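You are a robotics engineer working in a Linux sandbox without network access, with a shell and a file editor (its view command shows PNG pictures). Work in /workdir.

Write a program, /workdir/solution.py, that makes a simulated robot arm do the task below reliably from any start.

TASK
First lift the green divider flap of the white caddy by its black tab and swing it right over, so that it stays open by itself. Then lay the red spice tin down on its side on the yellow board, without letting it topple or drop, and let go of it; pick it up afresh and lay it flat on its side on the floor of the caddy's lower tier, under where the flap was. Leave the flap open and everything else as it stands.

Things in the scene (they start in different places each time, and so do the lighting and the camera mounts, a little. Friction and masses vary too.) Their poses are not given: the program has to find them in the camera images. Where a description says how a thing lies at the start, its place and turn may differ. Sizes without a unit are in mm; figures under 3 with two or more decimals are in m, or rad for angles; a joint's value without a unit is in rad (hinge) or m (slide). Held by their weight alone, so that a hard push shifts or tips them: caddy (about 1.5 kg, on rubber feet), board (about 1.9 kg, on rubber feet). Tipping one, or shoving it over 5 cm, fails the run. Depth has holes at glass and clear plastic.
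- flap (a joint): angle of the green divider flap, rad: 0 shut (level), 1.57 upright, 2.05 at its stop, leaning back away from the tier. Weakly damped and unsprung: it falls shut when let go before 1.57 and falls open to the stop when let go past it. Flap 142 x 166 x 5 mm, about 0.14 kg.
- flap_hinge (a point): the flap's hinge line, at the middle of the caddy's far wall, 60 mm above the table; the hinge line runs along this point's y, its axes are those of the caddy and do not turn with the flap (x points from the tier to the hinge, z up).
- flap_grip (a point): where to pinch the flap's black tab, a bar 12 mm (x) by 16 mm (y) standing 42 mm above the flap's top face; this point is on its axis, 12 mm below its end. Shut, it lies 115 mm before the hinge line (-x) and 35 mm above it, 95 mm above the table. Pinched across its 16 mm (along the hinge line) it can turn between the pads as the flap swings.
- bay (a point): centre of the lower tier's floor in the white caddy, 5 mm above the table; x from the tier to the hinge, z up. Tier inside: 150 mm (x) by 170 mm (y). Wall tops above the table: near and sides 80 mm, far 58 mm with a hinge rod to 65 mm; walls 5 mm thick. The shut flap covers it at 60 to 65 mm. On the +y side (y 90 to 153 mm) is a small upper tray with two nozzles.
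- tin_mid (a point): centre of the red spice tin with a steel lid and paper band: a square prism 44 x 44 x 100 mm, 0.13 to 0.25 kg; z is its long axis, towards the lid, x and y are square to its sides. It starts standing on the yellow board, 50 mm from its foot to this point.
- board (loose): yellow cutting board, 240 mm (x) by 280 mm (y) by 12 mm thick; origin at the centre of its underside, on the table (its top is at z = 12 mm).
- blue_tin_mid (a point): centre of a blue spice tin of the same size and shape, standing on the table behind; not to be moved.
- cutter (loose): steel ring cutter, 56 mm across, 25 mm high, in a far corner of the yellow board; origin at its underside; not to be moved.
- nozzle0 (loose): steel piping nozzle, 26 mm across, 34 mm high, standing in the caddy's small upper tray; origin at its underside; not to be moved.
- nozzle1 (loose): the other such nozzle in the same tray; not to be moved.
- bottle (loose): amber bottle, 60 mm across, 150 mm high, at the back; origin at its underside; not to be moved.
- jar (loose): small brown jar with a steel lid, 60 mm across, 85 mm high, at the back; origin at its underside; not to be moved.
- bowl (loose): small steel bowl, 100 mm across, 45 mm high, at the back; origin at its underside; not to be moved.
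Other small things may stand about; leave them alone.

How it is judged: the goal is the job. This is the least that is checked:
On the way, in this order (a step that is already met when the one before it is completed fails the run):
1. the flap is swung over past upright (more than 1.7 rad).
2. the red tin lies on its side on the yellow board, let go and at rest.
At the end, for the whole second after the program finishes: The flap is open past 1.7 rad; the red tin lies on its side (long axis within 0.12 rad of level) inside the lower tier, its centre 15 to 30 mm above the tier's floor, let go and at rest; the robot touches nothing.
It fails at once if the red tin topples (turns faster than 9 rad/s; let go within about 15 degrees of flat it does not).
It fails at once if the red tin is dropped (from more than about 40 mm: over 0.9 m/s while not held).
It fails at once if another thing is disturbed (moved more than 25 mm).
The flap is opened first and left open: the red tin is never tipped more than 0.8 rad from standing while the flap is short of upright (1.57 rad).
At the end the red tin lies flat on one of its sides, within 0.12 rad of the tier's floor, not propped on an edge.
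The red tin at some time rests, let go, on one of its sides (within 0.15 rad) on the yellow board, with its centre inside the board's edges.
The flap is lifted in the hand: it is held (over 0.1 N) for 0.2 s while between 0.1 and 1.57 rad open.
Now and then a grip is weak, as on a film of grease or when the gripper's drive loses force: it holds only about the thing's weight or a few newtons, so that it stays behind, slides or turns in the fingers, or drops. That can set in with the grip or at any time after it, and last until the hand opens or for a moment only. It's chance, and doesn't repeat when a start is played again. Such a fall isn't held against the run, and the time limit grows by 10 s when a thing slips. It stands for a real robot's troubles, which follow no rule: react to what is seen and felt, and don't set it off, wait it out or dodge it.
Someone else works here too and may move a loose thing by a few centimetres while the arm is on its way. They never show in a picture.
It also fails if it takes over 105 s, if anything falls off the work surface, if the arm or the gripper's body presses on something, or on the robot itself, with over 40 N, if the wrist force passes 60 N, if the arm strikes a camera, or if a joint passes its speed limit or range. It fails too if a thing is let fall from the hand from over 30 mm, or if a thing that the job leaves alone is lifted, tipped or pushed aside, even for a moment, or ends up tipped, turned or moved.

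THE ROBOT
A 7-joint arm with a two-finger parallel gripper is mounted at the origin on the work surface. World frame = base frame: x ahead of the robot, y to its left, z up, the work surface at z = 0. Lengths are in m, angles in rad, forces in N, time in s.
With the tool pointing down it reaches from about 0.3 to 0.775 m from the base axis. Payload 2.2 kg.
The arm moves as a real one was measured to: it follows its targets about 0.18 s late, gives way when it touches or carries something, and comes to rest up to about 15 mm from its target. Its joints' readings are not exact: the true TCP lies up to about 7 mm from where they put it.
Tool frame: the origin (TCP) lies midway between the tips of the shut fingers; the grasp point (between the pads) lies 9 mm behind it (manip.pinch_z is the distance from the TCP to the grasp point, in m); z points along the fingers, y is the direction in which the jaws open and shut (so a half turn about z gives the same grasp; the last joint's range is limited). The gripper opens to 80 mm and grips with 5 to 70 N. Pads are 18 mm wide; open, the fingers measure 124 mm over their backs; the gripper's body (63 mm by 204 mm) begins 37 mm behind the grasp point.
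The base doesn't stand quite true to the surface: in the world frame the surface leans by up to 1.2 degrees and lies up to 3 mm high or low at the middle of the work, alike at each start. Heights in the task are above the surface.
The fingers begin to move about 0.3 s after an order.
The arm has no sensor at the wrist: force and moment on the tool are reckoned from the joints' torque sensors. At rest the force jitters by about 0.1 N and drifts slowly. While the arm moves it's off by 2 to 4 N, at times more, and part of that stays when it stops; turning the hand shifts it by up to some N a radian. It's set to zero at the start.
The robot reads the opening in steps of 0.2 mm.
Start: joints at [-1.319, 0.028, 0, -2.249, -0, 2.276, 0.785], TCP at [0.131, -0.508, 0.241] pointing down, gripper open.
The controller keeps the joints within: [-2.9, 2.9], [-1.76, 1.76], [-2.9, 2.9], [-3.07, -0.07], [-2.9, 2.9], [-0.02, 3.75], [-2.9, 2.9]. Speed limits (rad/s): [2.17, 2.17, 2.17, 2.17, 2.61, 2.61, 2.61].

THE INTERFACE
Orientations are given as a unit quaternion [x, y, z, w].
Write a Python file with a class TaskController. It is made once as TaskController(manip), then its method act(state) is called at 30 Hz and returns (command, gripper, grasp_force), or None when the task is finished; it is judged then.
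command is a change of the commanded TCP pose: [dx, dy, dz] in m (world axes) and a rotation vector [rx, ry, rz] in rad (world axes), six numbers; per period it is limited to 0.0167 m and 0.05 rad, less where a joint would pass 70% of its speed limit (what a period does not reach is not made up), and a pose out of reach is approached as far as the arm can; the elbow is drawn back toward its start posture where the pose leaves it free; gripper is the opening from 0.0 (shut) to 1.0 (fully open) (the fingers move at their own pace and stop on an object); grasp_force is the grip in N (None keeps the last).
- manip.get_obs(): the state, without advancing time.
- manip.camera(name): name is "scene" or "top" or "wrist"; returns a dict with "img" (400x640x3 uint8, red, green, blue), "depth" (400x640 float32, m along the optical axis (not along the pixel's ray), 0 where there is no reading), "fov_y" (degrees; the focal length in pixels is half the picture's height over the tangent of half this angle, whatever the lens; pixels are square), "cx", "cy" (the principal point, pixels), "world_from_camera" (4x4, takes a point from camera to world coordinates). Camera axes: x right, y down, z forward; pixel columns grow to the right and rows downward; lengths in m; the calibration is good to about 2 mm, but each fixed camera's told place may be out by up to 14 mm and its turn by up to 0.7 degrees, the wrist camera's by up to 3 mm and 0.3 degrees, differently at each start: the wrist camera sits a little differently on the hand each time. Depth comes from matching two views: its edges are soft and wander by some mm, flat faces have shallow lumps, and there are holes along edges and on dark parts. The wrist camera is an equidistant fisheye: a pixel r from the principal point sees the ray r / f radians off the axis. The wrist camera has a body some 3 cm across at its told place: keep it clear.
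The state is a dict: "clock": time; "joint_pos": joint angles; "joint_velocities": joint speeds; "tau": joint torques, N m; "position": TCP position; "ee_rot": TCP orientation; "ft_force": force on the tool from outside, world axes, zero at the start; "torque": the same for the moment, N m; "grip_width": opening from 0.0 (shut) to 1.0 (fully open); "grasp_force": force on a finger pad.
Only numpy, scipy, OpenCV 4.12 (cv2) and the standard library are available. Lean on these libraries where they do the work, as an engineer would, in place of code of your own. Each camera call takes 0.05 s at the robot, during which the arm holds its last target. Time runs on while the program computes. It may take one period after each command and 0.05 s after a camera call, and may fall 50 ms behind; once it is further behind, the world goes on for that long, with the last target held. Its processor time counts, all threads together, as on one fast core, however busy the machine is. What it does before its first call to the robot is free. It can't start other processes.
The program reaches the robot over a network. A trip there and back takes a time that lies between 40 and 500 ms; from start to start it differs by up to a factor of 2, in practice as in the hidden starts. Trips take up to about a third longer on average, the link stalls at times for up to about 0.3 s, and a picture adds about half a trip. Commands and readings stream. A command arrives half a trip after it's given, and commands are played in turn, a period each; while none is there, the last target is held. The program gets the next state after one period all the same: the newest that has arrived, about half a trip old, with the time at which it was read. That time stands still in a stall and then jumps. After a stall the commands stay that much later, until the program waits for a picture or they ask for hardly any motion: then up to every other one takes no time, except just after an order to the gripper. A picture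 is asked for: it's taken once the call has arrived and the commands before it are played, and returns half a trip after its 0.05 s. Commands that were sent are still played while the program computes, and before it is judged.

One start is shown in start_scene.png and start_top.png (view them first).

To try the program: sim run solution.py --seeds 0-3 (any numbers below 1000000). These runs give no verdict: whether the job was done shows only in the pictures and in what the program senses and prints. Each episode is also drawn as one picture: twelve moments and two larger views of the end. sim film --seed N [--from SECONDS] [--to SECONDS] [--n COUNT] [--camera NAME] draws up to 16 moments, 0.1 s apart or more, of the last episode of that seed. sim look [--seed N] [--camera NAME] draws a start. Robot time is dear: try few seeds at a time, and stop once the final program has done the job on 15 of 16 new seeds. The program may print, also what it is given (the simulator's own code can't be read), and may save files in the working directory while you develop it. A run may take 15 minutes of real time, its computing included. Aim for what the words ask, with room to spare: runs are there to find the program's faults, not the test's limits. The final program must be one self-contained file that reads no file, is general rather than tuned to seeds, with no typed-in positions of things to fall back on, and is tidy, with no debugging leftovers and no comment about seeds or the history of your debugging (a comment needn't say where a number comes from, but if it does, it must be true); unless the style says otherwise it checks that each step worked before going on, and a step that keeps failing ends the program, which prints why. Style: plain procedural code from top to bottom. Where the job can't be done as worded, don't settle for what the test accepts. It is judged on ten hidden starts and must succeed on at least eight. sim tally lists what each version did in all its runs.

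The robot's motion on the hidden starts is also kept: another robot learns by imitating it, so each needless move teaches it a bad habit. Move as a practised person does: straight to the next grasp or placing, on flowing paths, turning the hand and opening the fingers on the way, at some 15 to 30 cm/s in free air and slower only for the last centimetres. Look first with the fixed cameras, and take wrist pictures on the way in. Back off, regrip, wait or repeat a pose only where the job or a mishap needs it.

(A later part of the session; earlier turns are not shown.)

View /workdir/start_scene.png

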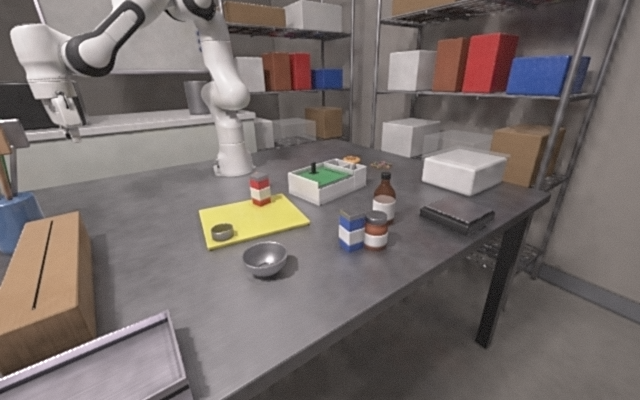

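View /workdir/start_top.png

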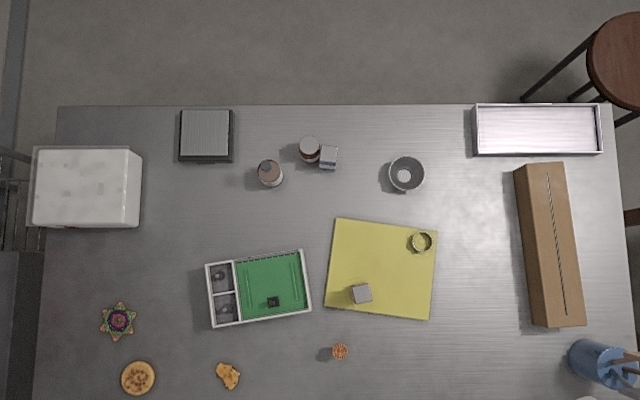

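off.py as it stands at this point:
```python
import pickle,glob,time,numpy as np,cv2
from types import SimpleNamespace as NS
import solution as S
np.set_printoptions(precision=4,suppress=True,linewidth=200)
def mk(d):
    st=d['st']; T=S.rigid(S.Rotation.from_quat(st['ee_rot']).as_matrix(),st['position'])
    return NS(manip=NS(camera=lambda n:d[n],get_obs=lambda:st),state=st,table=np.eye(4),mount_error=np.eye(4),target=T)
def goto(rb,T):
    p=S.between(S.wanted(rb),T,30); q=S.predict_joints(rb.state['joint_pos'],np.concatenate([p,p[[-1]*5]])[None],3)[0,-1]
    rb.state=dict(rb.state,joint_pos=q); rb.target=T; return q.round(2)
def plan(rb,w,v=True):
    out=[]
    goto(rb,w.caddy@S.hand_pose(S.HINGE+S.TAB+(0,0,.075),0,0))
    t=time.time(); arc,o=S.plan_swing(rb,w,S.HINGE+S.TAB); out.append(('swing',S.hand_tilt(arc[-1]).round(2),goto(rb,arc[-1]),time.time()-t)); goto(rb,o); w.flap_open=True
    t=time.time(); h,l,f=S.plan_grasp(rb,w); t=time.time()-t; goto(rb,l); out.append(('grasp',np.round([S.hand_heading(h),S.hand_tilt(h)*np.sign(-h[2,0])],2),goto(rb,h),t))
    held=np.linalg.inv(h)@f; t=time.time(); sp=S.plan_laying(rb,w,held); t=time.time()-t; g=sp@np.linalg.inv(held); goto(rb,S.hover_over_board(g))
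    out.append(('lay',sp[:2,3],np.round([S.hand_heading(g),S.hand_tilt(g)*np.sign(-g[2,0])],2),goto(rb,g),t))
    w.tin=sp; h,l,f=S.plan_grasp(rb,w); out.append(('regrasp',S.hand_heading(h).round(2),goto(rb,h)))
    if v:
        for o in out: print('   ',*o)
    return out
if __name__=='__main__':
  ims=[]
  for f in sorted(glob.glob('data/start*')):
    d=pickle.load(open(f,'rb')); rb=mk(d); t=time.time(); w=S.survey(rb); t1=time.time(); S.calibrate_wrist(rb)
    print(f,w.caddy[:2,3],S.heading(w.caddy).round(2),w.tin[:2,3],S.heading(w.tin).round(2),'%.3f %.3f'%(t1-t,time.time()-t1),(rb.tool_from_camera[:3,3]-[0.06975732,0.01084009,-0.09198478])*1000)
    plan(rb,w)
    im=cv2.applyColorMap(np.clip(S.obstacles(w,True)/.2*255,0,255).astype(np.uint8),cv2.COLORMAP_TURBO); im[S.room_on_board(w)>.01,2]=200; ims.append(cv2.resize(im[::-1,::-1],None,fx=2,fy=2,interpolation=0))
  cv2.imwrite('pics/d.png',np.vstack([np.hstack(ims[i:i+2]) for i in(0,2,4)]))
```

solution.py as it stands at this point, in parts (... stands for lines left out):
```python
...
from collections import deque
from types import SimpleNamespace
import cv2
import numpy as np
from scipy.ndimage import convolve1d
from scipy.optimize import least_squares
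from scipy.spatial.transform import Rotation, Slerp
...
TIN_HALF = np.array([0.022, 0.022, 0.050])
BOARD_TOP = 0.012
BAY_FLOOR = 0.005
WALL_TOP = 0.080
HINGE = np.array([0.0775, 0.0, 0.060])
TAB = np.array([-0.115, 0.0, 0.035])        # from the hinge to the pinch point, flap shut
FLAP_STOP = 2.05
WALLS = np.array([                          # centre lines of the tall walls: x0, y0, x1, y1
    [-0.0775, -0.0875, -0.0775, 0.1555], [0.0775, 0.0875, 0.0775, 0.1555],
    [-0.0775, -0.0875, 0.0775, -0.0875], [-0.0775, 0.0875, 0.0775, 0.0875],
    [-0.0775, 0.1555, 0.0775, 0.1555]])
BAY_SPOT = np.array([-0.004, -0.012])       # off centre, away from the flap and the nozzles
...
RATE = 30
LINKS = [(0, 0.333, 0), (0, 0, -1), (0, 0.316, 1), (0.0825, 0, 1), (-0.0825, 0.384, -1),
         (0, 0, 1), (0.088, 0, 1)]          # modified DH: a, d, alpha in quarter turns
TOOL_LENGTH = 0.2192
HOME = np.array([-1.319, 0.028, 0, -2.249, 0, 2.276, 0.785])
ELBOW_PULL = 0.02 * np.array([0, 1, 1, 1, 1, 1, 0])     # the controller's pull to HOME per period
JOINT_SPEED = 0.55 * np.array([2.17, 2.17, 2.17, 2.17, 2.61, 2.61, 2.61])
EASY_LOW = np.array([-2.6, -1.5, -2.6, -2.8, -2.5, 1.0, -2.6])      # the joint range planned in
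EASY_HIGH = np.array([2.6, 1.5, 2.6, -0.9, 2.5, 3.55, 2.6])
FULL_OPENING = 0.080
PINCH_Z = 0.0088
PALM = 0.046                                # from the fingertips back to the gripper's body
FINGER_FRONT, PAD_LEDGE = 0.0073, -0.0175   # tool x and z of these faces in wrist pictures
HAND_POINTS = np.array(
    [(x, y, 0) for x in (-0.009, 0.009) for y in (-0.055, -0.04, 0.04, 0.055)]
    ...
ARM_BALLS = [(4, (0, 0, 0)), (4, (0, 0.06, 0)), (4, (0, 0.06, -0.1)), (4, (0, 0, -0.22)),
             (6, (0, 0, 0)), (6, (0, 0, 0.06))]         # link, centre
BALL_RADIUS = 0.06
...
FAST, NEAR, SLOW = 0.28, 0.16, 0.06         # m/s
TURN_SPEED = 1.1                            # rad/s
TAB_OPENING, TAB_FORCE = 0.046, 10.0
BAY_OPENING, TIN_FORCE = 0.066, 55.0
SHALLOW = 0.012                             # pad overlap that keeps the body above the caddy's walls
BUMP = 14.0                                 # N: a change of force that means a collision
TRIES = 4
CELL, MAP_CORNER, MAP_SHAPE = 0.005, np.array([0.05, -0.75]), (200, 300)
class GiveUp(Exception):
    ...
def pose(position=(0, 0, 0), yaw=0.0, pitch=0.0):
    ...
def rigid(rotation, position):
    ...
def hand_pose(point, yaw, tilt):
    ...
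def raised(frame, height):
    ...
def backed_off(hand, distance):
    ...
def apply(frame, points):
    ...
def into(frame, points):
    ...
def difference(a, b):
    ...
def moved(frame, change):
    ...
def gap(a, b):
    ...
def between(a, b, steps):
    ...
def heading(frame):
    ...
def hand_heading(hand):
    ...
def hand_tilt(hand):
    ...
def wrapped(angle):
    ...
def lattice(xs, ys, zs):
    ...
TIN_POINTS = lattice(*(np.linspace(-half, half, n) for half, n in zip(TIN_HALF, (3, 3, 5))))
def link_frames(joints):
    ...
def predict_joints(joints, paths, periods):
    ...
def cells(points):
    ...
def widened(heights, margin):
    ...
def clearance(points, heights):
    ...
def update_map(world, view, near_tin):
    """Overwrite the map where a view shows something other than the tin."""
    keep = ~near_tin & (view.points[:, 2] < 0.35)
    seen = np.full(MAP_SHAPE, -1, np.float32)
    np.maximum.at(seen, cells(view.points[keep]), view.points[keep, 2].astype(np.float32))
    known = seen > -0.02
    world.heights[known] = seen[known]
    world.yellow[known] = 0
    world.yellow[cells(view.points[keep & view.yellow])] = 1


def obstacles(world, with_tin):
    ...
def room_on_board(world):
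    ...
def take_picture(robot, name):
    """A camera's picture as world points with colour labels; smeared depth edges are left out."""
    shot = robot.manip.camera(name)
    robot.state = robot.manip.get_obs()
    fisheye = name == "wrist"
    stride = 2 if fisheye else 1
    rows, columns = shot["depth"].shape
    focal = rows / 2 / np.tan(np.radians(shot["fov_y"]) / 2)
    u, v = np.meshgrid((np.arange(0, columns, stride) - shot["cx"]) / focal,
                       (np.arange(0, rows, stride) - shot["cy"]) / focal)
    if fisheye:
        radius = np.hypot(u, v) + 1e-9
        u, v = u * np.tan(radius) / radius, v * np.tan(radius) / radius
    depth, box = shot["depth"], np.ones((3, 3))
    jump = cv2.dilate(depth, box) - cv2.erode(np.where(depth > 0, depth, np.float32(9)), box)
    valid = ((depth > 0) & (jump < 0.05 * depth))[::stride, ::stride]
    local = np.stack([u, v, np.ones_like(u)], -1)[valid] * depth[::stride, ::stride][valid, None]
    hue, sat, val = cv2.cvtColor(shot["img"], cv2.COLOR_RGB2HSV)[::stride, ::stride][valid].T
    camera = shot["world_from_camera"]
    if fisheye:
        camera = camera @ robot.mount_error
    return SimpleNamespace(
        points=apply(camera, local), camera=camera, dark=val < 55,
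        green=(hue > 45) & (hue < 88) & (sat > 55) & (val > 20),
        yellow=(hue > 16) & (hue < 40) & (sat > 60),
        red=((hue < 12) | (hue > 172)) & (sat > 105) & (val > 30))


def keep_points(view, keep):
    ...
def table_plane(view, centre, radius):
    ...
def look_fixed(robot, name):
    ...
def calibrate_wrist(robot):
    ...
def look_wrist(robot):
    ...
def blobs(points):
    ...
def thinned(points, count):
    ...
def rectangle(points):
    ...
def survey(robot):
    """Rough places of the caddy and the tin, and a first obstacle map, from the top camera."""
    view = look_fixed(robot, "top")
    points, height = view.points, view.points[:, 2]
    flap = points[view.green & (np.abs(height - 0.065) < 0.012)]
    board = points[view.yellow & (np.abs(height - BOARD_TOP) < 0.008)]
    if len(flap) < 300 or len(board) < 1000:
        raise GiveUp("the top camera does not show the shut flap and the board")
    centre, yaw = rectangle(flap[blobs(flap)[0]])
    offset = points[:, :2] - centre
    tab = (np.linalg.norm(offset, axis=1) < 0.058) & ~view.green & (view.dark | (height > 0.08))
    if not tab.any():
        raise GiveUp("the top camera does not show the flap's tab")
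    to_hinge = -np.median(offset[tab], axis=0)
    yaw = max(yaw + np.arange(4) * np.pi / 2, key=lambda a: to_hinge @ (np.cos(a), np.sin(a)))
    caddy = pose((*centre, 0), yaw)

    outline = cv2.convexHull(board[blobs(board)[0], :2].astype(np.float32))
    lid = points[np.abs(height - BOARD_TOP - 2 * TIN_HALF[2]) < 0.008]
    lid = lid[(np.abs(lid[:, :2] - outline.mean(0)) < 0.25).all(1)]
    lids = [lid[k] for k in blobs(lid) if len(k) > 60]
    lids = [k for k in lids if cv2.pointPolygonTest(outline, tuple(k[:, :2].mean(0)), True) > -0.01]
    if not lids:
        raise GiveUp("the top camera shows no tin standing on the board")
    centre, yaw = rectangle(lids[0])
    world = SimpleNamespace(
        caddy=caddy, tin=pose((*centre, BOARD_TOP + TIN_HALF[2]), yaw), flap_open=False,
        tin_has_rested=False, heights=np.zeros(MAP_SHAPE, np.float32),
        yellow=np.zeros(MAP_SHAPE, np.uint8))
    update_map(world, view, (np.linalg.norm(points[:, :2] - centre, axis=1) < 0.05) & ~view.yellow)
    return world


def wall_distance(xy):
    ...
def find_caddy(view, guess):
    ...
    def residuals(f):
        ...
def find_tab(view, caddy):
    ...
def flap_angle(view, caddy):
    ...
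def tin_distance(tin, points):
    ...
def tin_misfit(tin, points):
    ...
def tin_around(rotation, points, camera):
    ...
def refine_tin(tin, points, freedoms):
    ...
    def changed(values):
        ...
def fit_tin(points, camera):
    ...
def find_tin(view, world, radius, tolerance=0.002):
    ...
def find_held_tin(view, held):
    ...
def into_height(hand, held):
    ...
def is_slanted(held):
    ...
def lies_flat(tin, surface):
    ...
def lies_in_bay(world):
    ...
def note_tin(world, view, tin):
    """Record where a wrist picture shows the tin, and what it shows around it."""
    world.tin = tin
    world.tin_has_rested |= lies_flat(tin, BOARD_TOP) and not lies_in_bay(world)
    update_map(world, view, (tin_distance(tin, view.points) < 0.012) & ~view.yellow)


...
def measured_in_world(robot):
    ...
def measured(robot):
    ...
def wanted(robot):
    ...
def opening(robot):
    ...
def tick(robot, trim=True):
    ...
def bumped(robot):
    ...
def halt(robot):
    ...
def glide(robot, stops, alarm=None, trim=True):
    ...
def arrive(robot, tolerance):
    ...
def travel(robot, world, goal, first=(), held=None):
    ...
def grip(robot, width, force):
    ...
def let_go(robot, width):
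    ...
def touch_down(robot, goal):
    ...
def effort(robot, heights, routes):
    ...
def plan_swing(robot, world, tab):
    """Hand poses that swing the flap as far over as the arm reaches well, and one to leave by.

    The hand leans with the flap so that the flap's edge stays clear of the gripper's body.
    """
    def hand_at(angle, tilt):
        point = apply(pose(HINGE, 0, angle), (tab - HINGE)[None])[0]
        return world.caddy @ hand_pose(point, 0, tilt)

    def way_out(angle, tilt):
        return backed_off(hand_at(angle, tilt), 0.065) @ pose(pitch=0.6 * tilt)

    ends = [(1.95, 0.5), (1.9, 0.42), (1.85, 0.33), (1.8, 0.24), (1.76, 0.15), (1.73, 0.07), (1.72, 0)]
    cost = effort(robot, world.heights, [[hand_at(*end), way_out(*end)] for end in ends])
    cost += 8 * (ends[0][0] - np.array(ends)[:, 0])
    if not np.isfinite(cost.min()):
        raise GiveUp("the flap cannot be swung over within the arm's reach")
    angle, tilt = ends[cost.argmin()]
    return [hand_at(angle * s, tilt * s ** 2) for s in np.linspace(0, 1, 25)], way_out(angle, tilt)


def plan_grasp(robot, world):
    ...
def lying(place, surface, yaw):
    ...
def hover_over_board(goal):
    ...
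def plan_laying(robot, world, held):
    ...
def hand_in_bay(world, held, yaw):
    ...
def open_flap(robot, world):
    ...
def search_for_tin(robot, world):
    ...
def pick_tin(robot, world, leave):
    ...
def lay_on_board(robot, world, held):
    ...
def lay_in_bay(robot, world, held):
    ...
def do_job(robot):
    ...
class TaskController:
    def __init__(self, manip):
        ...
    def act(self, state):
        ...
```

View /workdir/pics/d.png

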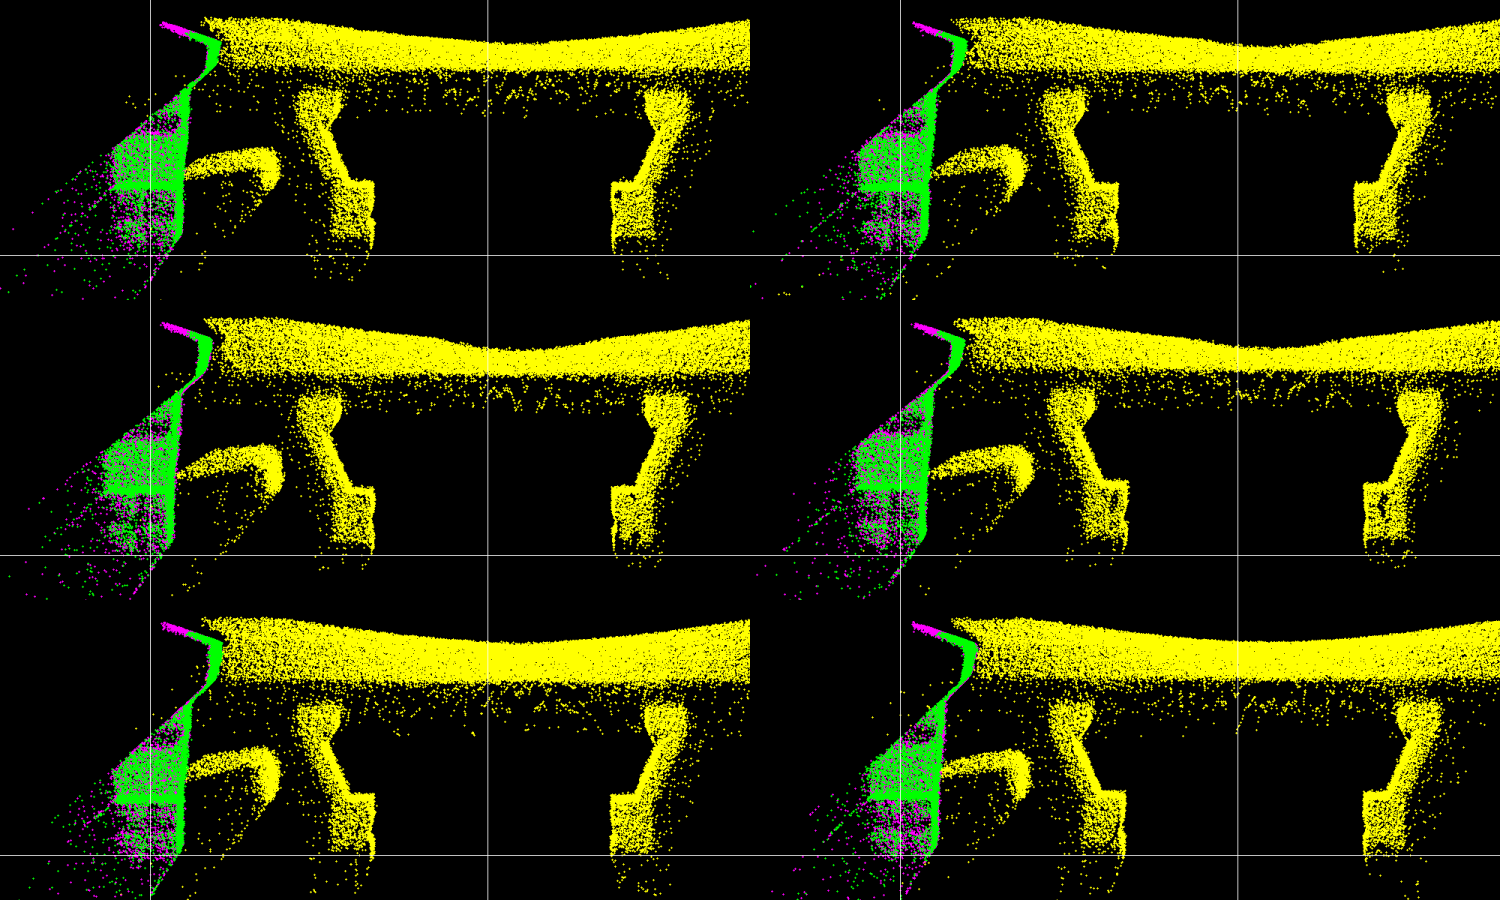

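```bash
cd /workdir; sed -i 's/^    plan(rb,w)$/    try: plan(rb,w)\n    except S.GiveUp as e: print(e,rb.state["joint_pos"],w.tin[:3,3])/' off.py; OMP_NUM_THREADS=1 python3 off.py | tail -2
```

View /workdir/pics/d.png

```text
data/start_5_1441.pkl [ 0.4251 -0.2374] -0.13 [0.5309 0.1734] 1.24 0.114 0.018 [-2.1664 -2.3396  0.2131]
there is no room to grasp the tin [-0.3938  0.8818  0.5983 -1.8398  0.7143  2.6263 -1.2909] [0.6375 0.1975 0.034 ]
```

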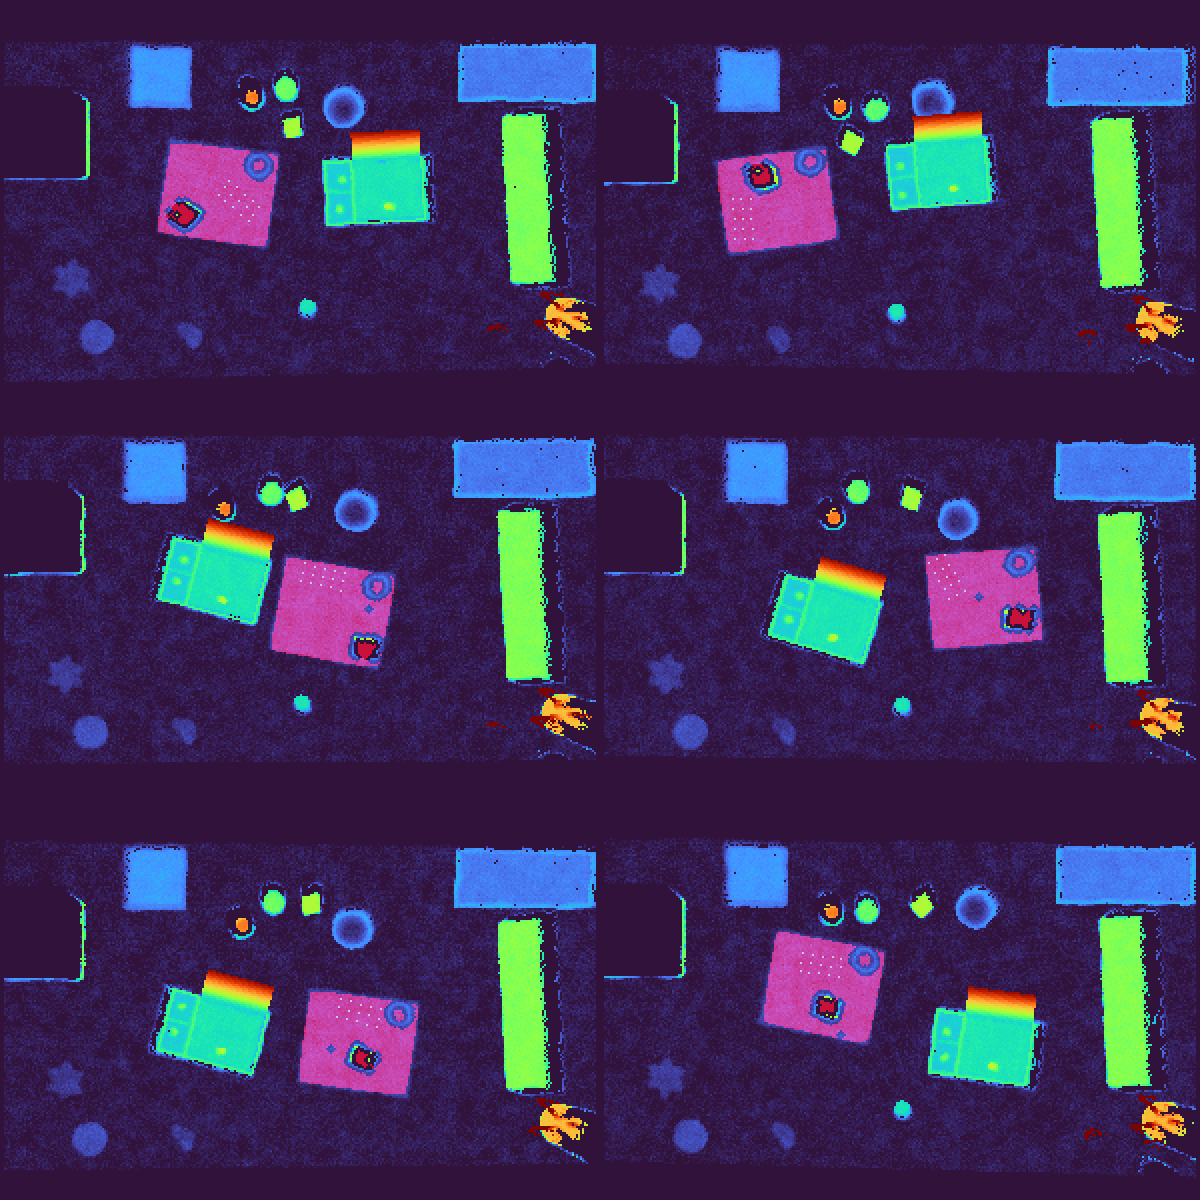

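```bash
cd /workdir; python3 - <<'E'
s=open('solution.py').read()
def rep(a,b):
    global s
    assert s.count(a)==1,(s.count(a),a); s=s.replace(a,b)
rep("keep = ~near_tin & (view.points[:, 2] < 0.35)","keep = view.points[:, 2] < np.where(near_tin, BOARD_TOP + 0.005, 0.25)")
rep("(np.linalg.norm(points[:, :2] - centre, axis=1) < 0.05) & ~view.yellow)","np.linalg.norm(points[:, :2] - centre, axis=1) < 0.055)")
rep("(tin_distance(tin, view.points) < 0.012) & ~view.yellow)","tin_distance(tin, view.points) < 0.015)")
rep('depth, box = shot["depth"], np.ones((3, 3))','depth, box = cv2.medianBlur(shot["depth"], 3), np.ones((3, 3))')
rep("2.6, -0.9, 2.5","2.6, -0.75, 2.5")
rep("""        point = apply(pose(HINGE, 0, angle), (tab - HINGE)[None])[0]
""","""        ease = (-0.002 * angle, 0, 0)       # the pads creep outward on the tab for more of that room
        point = apply(pose(HINGE, 0, angle), (tab - HINGE + ease)[None])[0]
""")
rep("pose(pitch=0.6 * tilt)","pose(pitch=tilt)")
rep("cost += 8 * (ends","cost += 10 * (ends")
open('solution.py','w').write(s)
E
OMP_NUM_THREADS=1 python3 off.py; python3 -c "
import solution as S,numpy as np
h=S.hand_pose((0,0,0),0,.5); print(S.hand_tilt(h@S.pose(pitch=.5)))"
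```

```text
data/start_0_885.pkl [ 0.5738 -0.2206] 0.05 [0.5147 0.2768] 0.91 0.086 0.012 [-0.5617 -1.6759  1.5216]
    swing 0.0 [-0.33  0.75  0.05 -1.36 -0.04  2.11  0.46] 0.011785030364990234
    grasp [-0.66  0.78] [ 0.05  0.74  0.3  -1.69  0.45  1.9   1.5 ] 0.01166534423828125
    lay [0.5925 0.2575] [ 0.05 -0.79] [ 1.06  0.89 -0.53 -2.22  0.25  3.65  1.31] 0.023975610733032227
    regrasp 0.05 [ 0.46  0.69 -0.06 -1.82  0.06  2.51  1.11]
data/start_1_884.pkl [ 0.6165 -0.1295] 0.08 [0.6036 0.3303] 0.26 0.103 0.018 [0.6401 0.4128 1.348 ]
    swing 0.0 [-0.19  0.83  0.05 -1.22 -0.04  2.05  0.56] 0.020418643951416016
    grasp [-1.31  0.78] [-0.    0.82  0.42 -1.66  0.69  2.33  1.87] 0.017789363861083984
    lay [0.5625 0.3775] [ 0.08 -0.79] [ 1.42  1.02 -0.74 -2.1   0.15  3.44  1.67] 0.03927302360534668
    regrasp 0.08 [ 0.63  0.77 -0.04 -1.67  0.04  2.44  1.27]
data/start_2_883.pkl [0.5884 0.182 ] -0.24 [ 0.4357 -0.1556] 1.4 0.077 0.011 [ 1.771  -1.8697  0.6643]
    swing 0.07 [ 0.15  0.78  0.07 -1.3  -0.02  2.01  1.24] 0.01571035385131836
    grasp [-0.17  0.78] [-0.26  0.6  -0.05 -1.87 -0.07  1.69  0.68] 0.011109590530395508
    lay [ 0.4725 -0.0425] [ 1.33 -0.79] [-0.69  0.51  0.34 -2.31  0.99  2.39 -1.81] 0.02205801010131836
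    regrasp 1.33 [ 0.02  0.35 -0.1  -2.47  0.1   2.82 -0.71]
data/start_3_882.pkl [0.4918 0.1556] -0.29 [ 0.5028 -0.2864] 1.56 0.073 0.011 [ 1.2114 -2.7648  1.52  ]
    swing 0.5 [ 0.01  0.81  0.14 -1.27  0.1   1.61  1.19] 0.012059926986694336
    grasp [-0.01  0.65] [-0.33  0.79 -0.13 -1.51 -0.17  1.69  0.42] 0.010387420654296875
    lay [ 0.5625 -0.2225] [ 0.89 -0.92] [-1.09  0.79  0.52 -1.96  0.93  2.42 -1.6 ] 0.021631717681884766
    regrasp 0.89 [-0.31  0.6  -0.07 -1.99  0.07  2.59 -0.53]
data/start_4_1438.pkl [0.4613 0.1845] -0.26 [ 0.4091 -0.1517] 1.23 0.077 0.012 [-0.7724 -1.656  -0.1035]
    swing 0.5 [ 0.06  0.72  0.15 -1.42  0.11  1.68  1.2 ] 0.016837358474731445
    grasp [-0.35  0.78] [-0.34  0.54 -0.01 -1.97  0.    1.73  0.78] 0.013592958450317383
    lay [ 0.4275 -0.1625] [ 1.31 -0.79] [-0.94  0.53  0.3  -2.26  0.76  2.26 -1.83] 0.03561878204345703
    regrasp 1.31 [-0.29  0.32 -0.06 -2.52  0.06  2.85 -0.94]
data/start_5_1441.pkl [ 0.4259 -0.2373] -0.13 [0.5317 0.1735] 1.3 0.098 0.018 [-2.1478 -2.192   0.1137]
    swing 0.5 [-0.39  0.77  0.01 -1.33 -0.13  1.6   0.57] 0.0191652774810791
    grasp [-0.27  0.65] [ 0.09  0.72  0.15 -1.64  0.2   1.77  1.19] 0.022385120391845703
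    lay [0.5775 0.1975] [ 1.44 -0.92] [-0.52  0.83  0.68 -2.03  0.98  2.61 -1.59] 0.03986525535583496
    regrasp 1.44 [ 0.4   0.61 -0.07 -1.97  0.08  2.58 -0.38]
0.0
```

```bash
cd /workdir; sed -i 's/cost += 10 \* (ends/cost += 25 * (ends/' solution.py; OMP_NUM_THREADS=1 python3 off.py | grep swing; cat solution.py dbg_tail.py > dbg.py; sim run dbg.py --seeds 0-1
```

```text
    swing 0.24 [-0.27  1.03 -0.   -0.84 -0.07  1.64  0.48] 0.022331953048706055
    swing 0.15 [-0.16  1.01  0.02 -0.87 -0.05  1.74  0.57] 0.020620107650756836
    swing 0.07 [ 0.15  0.78  0.07 -1.3  -0.02  2.01  1.24] 0.01975846290588379
    swing 0.5 [ 0.01  0.81  0.14 -1.27  0.1   1.61  1.19] 0.021609067916870117
    swing 0.5 [ 0.06  0.72  0.15 -1.42  0.11  1.68  1.2 ] 0.020101547241210938
    swing 0.5 [-0.39  0.77  0.01 -1.33 -0.13  1.6   0.57] 0.018139362335205078
seed 0: ran (34.78 s, 0.23 s of it while the program computed)
  peaks (forces smoothed over 0.04 s; joint_speed as a share of its limit): {'wrist_N': 8.65, 'joint_speed': 0.61}
  printed:
    0.18   survey 139ms 
    3.56 travel True dt 3.04 err [-26.5 -41.1  11. ] [-1.1 -0.6 -2.3] off [ 0.   0.1 -0. ] F [-7.9 -3.4 -1.4] w 46.1 0.0 q [-0.3 -0.1  0.6 -2.6  0.   2.5  1.4]
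    3.81   look_wrist 27ms 
    3.81   find_caddy 11ms p[489.1 149.9   0. ] z[0. 0. 1.] y[0.28 0.96 0.  ]
    3.81   find_tab 4ms [-0.0429  0.0013  0.095 ]
    3.81   plan_swing 12ms p[635.3 109.2 154.8] z[-0.461  0.133 -0.878] y[-0.28 -0.96  0.  ] | p[665.2 100.5 211.8] z[ 0. -0. -1.] y[-0.28 -0.96  0.  ]
    4.93 arrive True dt 0.19 err [ 1.1 -0.8  1.4] [ 0.2  0.8 -0. ] off [ 0.6  1.1 -0.1] F [-8.5 -1.1 -1.7] w 46.1 0.0 q [-0.1  0.2  0.4 -2.5 -0.2  2.7  1.5]
    5.81 grip True dt 0.88 err [ 2.3  0.  -1.7] [-0.7  0.   0.4] off [ 0.6  1.1 -0.1] F [-10.3  -2.7   2.1] w 15.8 10.0 q [ 0.   0.2  0.3 -2.5 -0.2  2.7  1.5]
    8.61 let_go None dt 0.57 err [-5.5 -2.5 -4.7] [-2.1 -0.4 -1. ] off [ 0.6  1.1 -0.1] F [-8.4 -3.   1.6] w 25.0 0.0 q [ 0.   0.8  0.1 -1.3  0.1  1.6  1.2]
    9.70   look_wrist 26ms 
    9.70   flap_angle 0ms 2.064865836884919
    9.70   plan_grasp 19ms p[ 503.4 -285.6   81. ] z[-0.605  0.028 -0.796] y[-0.05 -1.    0.  ]
    11.49 travel True dt 1.79 err [ 2.6 42.8  9.6] [-1.4 -4.8 -3.2] off [0.1 1.  0.6] F [-9.3 -2.2  3.1] w 80.0 0.0 q [-0.3  0.7 -0.1 -1.4 -0.1  1.6  0.5]
    11.74   look_wrist 27ms 
    11.74   find_tin 12ms p[ 495.7 -299.7   62.2] z[0. 0. 1.] y[-1.    0.08  0.  ]
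    11.74   plan_grasp 15ms p[ 494.4 -299.5   81.2] z[-0.603  0.049 -0.796] y[-0.08 -1.    0.  ]
    14.17 arrive True dt 1.27 err [-0.9  0.5  1.1] [-0.1  0.  -0. ] off [-9.5 -2.9  2.2] F [-9.  -2.3  4.9] w 80.0 0.0 q [-0.3  0.8 -0.1 -1.5 -0.2  1.7  0.5]
    15.10 grip True dt 0.93 err [-1.2  0.2  0.6] [-0. -0.  0.] off [-9.5 -2.9  2.2] F [-9.  -2.9  4.8] w 43.4 55.0 q [-0.3  0.8 -0.1 -1.5 -0.2  1.7  0.5]
    15.10   plan_laying 28ms p[ 547.5 -222.5   34. ] z[-0.623 -0.782  0.   ] y[-0.78  0.62  0.  ]
    17.27 travel True dt 2.17 err [-14.6  -8.9   2.9] [-4.3 12.  -3.9] off [-8.9 -2.9  2.1] F [ -7.7 -10.4  -7.9] w 43.4 55.0 q [-1.   0.5  0.4 -2.1  0.8  2.4 -1.3]
    17.56   look_wrist 29ms 
    17.56   find_held_tin 11ms p[13.3 -0.  14.5] z[-0.605  0.    -0.796] y[-0. -1.  0.]
    20.23 touch_down True dt 2.67 err [-2.8 -1.5  8.7] [0.2 0.6 0.8] off [ 5.1 -4.7  3.2] F [-7.8 -7.1 -4.5] w 43.4 55.0 q [-1.1  0.7  0.5 -2.   0.9  2.4 -1.6]
    20.76 let_go None dt 0.53 err [-1.8 -1.3  8. ] [0.2 0.5 0.8] off [ 5.1 -4.7  3.2] F [-6.5 -7.8 -4.6] w 49.5 0.0 q [-1.1  0.7  0.5 -2.   0.9  2.4 -1.6]
    20.76   plan_grasp 11ms p[ 547.5 -222.5   44. ] z[-0.  0. -1.] y[ 0.78 -0.62  0.  ]
    22.26 travel True dt 1.50 err [ 6.1 -6.6 -8.9] [ 8.6 -7.7  1.5] off [ 4.8 -5.6 -0. ] F [-10.  -12.1  -2. ] w 80.0 0.0 q [-0.5  0.5  0.1 -2.1  0.2  2.6 -0.7]
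    22.51   look_wrist 34ms 
    22.51   find_tin 19ms p[ 550.  -223.6   35. ] z[0.615 0.788 0.   ] y[-0.79  0.62  0.  ]
    22.51   plan_grasp 11ms p[ 550.  -223.6   45. ] z[ 0. -0. -1.] y[ 0.79 -0.62  0.  ]
    24.90 arrive True dt 1.52 err [ 0.4 -0.1  1.5] [-0.2 -0.5  0.1] off [ 3.9 -4.5 -3.1] F [-10.8 -11.2  -0.9] w 80.0 0.0 q [-0.4  0.6 -0.  -2.  -0.   2.6 -0.5]
    25.92 grip True dt 1.02 err [ 0.7 -0.2 -0.2] [-0.1 -0.3  0. ] off [ 3.9 -4.5 -3.1] F [-10.2 -11.1  -1. ] w 43.4 55.0 q [-0.4  0.6 -0.  -2.  -0.   2.6 -0.5]
    27.90 travel True dt 1.98 err [ 29.1 -84.6  25.6] [ 0.2  1.4 15.9] off [ 3.4 -4.4 -3. ] F [-8.9 -5.2 -1.7] w 43.4 55.0 q [ 0.1  0.1  0.  -2.3 -0.   2.4  0.9]
    28.33   look_wrist 25ms 
    28.33   find_held_tin 7ms p[-1.3  0.  10.2] z[ 1.     0.    -0.001] y[-0.  1.  0.]
    28.33   find_caddy 8ms p[492.6 160.4   0. ] z[0. 0. 1.] y[0.22 0.98 0.  ]
    31.10 touch_down True dt 2.77 err [ 0.9 -0.5  8.2] [-0.3  0.1 -0.9] off [ 1.9 -1.9 -3.7] F [-9.7 -3.   5.4] w 43.4 55.0 q [ 0.3  0.4  0.  -2.3 -0.1  2.8  1.4]
    31.99 let_go None dt 0.89 err [ 0.7 -0.7  4.7] [-0.4 -0.  -0.7] off [ 1.9 -1.9 -3.7] F [-8.9 -2.4  6.7] w 60.6 0.0 q [ 0.3  0.4  0.  -2.3 -0.1  2.8  1.4]
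    33.42   look_wrist 19ms 
    33.42   find_tin 8ms p[490.3 148.1  28.3] z[-0.973  0.23   0.   ] y[-0.23 -0.97  0.  ]
    33.42 done: the flap is open and the tin lies in the lower tier
    33.42 /workdir/data/r20554_3187.pkl mount [ 0.0709  0.0082 -0.0905]
seed 1: ran (30.51 s, 0.27 s of it while the program computed)
  peaks (forces smoothed over 0.04 s; joint_speed as a share of its limit): {'wrist_N': 6.03, 'joint_speed': 0.62}
  printed:
    0.16   survey 153ms 
    2.96 travel True dt 2.47 err [-37.9 -17.5  10.9] [-0.4 -0.8 -7.2] off [ 0.  0. -0.] F [2.7 6.7 0.9] w 46.1 0.0 q [-0.6  0.2  0.4 -2.2 -0.1  2.4  0.6]
    3.22   look_wrist 19ms 
    3.22   find_caddy 8ms p[ 629.9 -154.4    0. ] z[0. 0. 1.] y[-0.09  1.    0.  ]
    3.22   find_tab 0ms [-0.0431  0.0015  0.095 ]
    3.22   plan_swing 3ms p[ 759.7 -140.7  168.6] z[ 0.  0. -1.] y[ 0.09 -1.    0.  ] | p[ 759.7 -140.7  233.6] z[ 0.  0. -1.] y[ 0.09 -1.    0.  ]
    5.70 arrive True dt 1.48 err [ 1.7 -1.2  0.6] [-0.3  0.1  0.2] off [ 4.9 -1.8 -3.5] F [0.8 8.1 1.8] w 46.1 0.0 q [-0.4  0.5  0.1 -2.  -0.1  2.5  0.5]
    6.54 grip True dt 0.84 err [ 2.   0.6 -0.4] [0.  0.  0.1] off [ 4.9 -1.8 -3.5] F [-0.2  7.9  3.3] w 15.8 10.0 q [-0.3  0.5  0.1 -2.  -0.1  2.5  0.5]
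    9.12 let_go None dt 0.55 err [-2.6 -3.5 -6.2] [ 0.1 -0.   1.6] off [ 4.9 -1.8 -3.5] F [1.  6.2 0.3] w 23.8 0.0 q [-0.2  0.9  0.  -1.1 -0.1  2.   0.5]
    10.11   look_wrist 17ms 
    10.11   flap_angle 0ms 2.0262359209170717
    10.11   plan_grasp 7ms p[603.3 332.4  81.8] z[-0.145  0.692 -0.707] y[-0.98 -0.2   0.  ]
    12.07 travel True dt 1.97 err [ 23.8 -20.3  -0.2] [-0.7 -3.5  7. ] off [ 3.2  1.  -2.1] F [ 2.6  0.6 -4.3] w 80.0 0.0 q [ 0.   0.7  0.2 -1.6  0.7  2.1  1.8]
    12.30   look_wrist 32ms 
    12.30   find_tin 16ms p[617.2 308.6  61.9] z[0. 0. 1.] y[-0.22  0.98  0.  ]
    12.30   plan_grasp 19ms p[616.7 310.7  81.7] z[-0.156  0.689 -0.707] y[-0.98 -0.22  0.  ]
    14.38 arrive True dt 1.05 err [-0.3  1.3  0.5] [ 0.1 -0.2 -0. ] off [ 7.   2.1 -2.5] F [-0.6  0.1 -5.4] w 80.0 0.0 q [ 0.   0.8  0.3 -1.6  0.7  2.3  1.9]
    15.29 grip True dt 0.91 err [ 0.5  0.5 -0.3] [ 0.2 -0.5  0.4] off [ 7.   2.1 -2.5] F [-0.3  0.5 -5.5] w 43.4 55.0 q [ 0.   0.8  0.4 -1.6  0.7  2.3  1.9]
    15.29   plan_laying 27ms p[562.5 317.5  34. ] z[-0.996 -0.093  0.   ] y[-0.09  1.    0.  ]
    17.80 travel True dt 2.51 err [11.6  0.2 -9.2] [ 4.7  7.4 -5.8] off [ 6.8  1.8 -2.4] F [-1.6  7.7  3.7] w 43.4 55.0 q [ 1.2  0.7 -0.7 -2.2 -0.3  3.3  1.9]
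    18.07   look_wrist 30ms 
    18.07   find_held_tin 11ms p[14.2  0.  13.4] z[-0.707 -0.    -0.707] y[-0. -1. -0.]
    19.18 touch_down True dt 1.11 err [-5.  -6.1  1.6] [ 0.1  0.3 -0.4] off [ 5.   1.4 -1.8] F [-2.8  6.4  4.2] w 43.4 55.0 q [ 1.3  0.9 -0.8 -2.3 -0.   3.6  1.7]
    19.72 let_go None dt 0.54 err [-1.3 -3.1  0.8] [ 0.2 -0.1  0.1] off [ 5.   1.4 -1.8] F [-3.2  6.2  2. ] w 51.2 0.0 q [ 1.3  0.9 -0.8 -2.2 -0.   3.6  1.7]
    19.72   plan_grasp 8ms p[562.5 317.5  44. ] z[-0. -0. -1.] y[ 0.09 -1.    0.  ]
    21.22 travel True dt 1.50 err [-5.2 -7.  -3.1] [-1.  -8.2 -0.8] off [ 5.3  3.3 -1.4] F [1.9 7.  0.7] w 80.0 0.0 q [ 0.6  0.5 -0.1 -2.  -0.   2.6  1.3]
    21.43   look_wrist 23ms 
    21.43   find_tin 7ms p[567.  307.8  34.9] z[0.999 0.039 0.   ] y[-0.04  1.    0.  ]
    21.43   plan_grasp 3ms p[567.  307.8  44.9] z[ 0. -0. -1.] y[ 0.04 -1.    0.  ]
    22.61 arrive True dt 0.30 err [-0.1 -1.3 -0.1] [-0.4 -0.1  1.3] off [ 5.4  5.9 -1.5] F [0.7 9.1 1. ] w 80.0 0.0 q [ 0.5  0.7 -0.1 -1.8  0.   2.5  1.2]
    23.50 grip True dt 0.89 err [1.1 0.9 1.4] [ 0.3 -0.   0.5] off [ 5.4  5.9 -1.5] F [2.3 8.9 1.8] w 43.2 54.8 q [ 0.5  0.7 -0.  -1.8  0.   2.5  1.2]
    25.81 travel True dt 2.31 err [-8.2 32.2 16.2] [-0.5 -0.2 -2.6] off [ 4.2  5.  -1.8] F [ 1.2  8.5 -1.2] w 43.6 22.8 q [-0.1  0.4 -0.1 -1.9  0.1  2.3  0.5]
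    26.03   look_wrist 21ms 
    26.03   find_held_tin 4ms p[-3.7  0.  12.5] z[1.    0.    0.001] y[-0.  1. -0.]
    26.03   find_caddy 7ms p[ 629.3 -156.1    0. ] z[0. 0. 1.] y[-0.09  1.    0.  ]
    27.40 touch_down True dt 1.37 err [-1.2  5.2  1.5] [ 0.6  0.5 -1.1] off [ 8.1 -1.3 -1.4] F [ 1.3 10.4 -0.1] w 43.6 22.8 q [-0.2  0.7 -0.1 -1.8  0.1  2.5  0.4]
    27.93 let_go None dt 0.53 err [1.6 3.5 1.7] [ 0.8 -0.1 -0.9] off [ 8.1 -1.3 -1.4] F [ 1.6  9.5 -0.5] w 51.2 0.0 q [-0.2  0.7 -0.1 -1.8  0.1  2.5  0.4]
    29.08   look_wrist 32ms 
    29.08   find_tin 20ms p[ 629.4 -166.7   28. ] z[0.998 0.06  0.   ] y[-0.06  1.    0.  ]
    29.08 done: the flap is open and the tin lies in the lower tier
    29.08 /workdir/data/r20554_3188.pkl mount [ 0.0704  0.0113 -0.0902]
seed 0 drawn, picture: /workdir/pics/film_9_0.png
seed 1 drawn, picture: /workdir/pics/film_9_1.png
2 run
```

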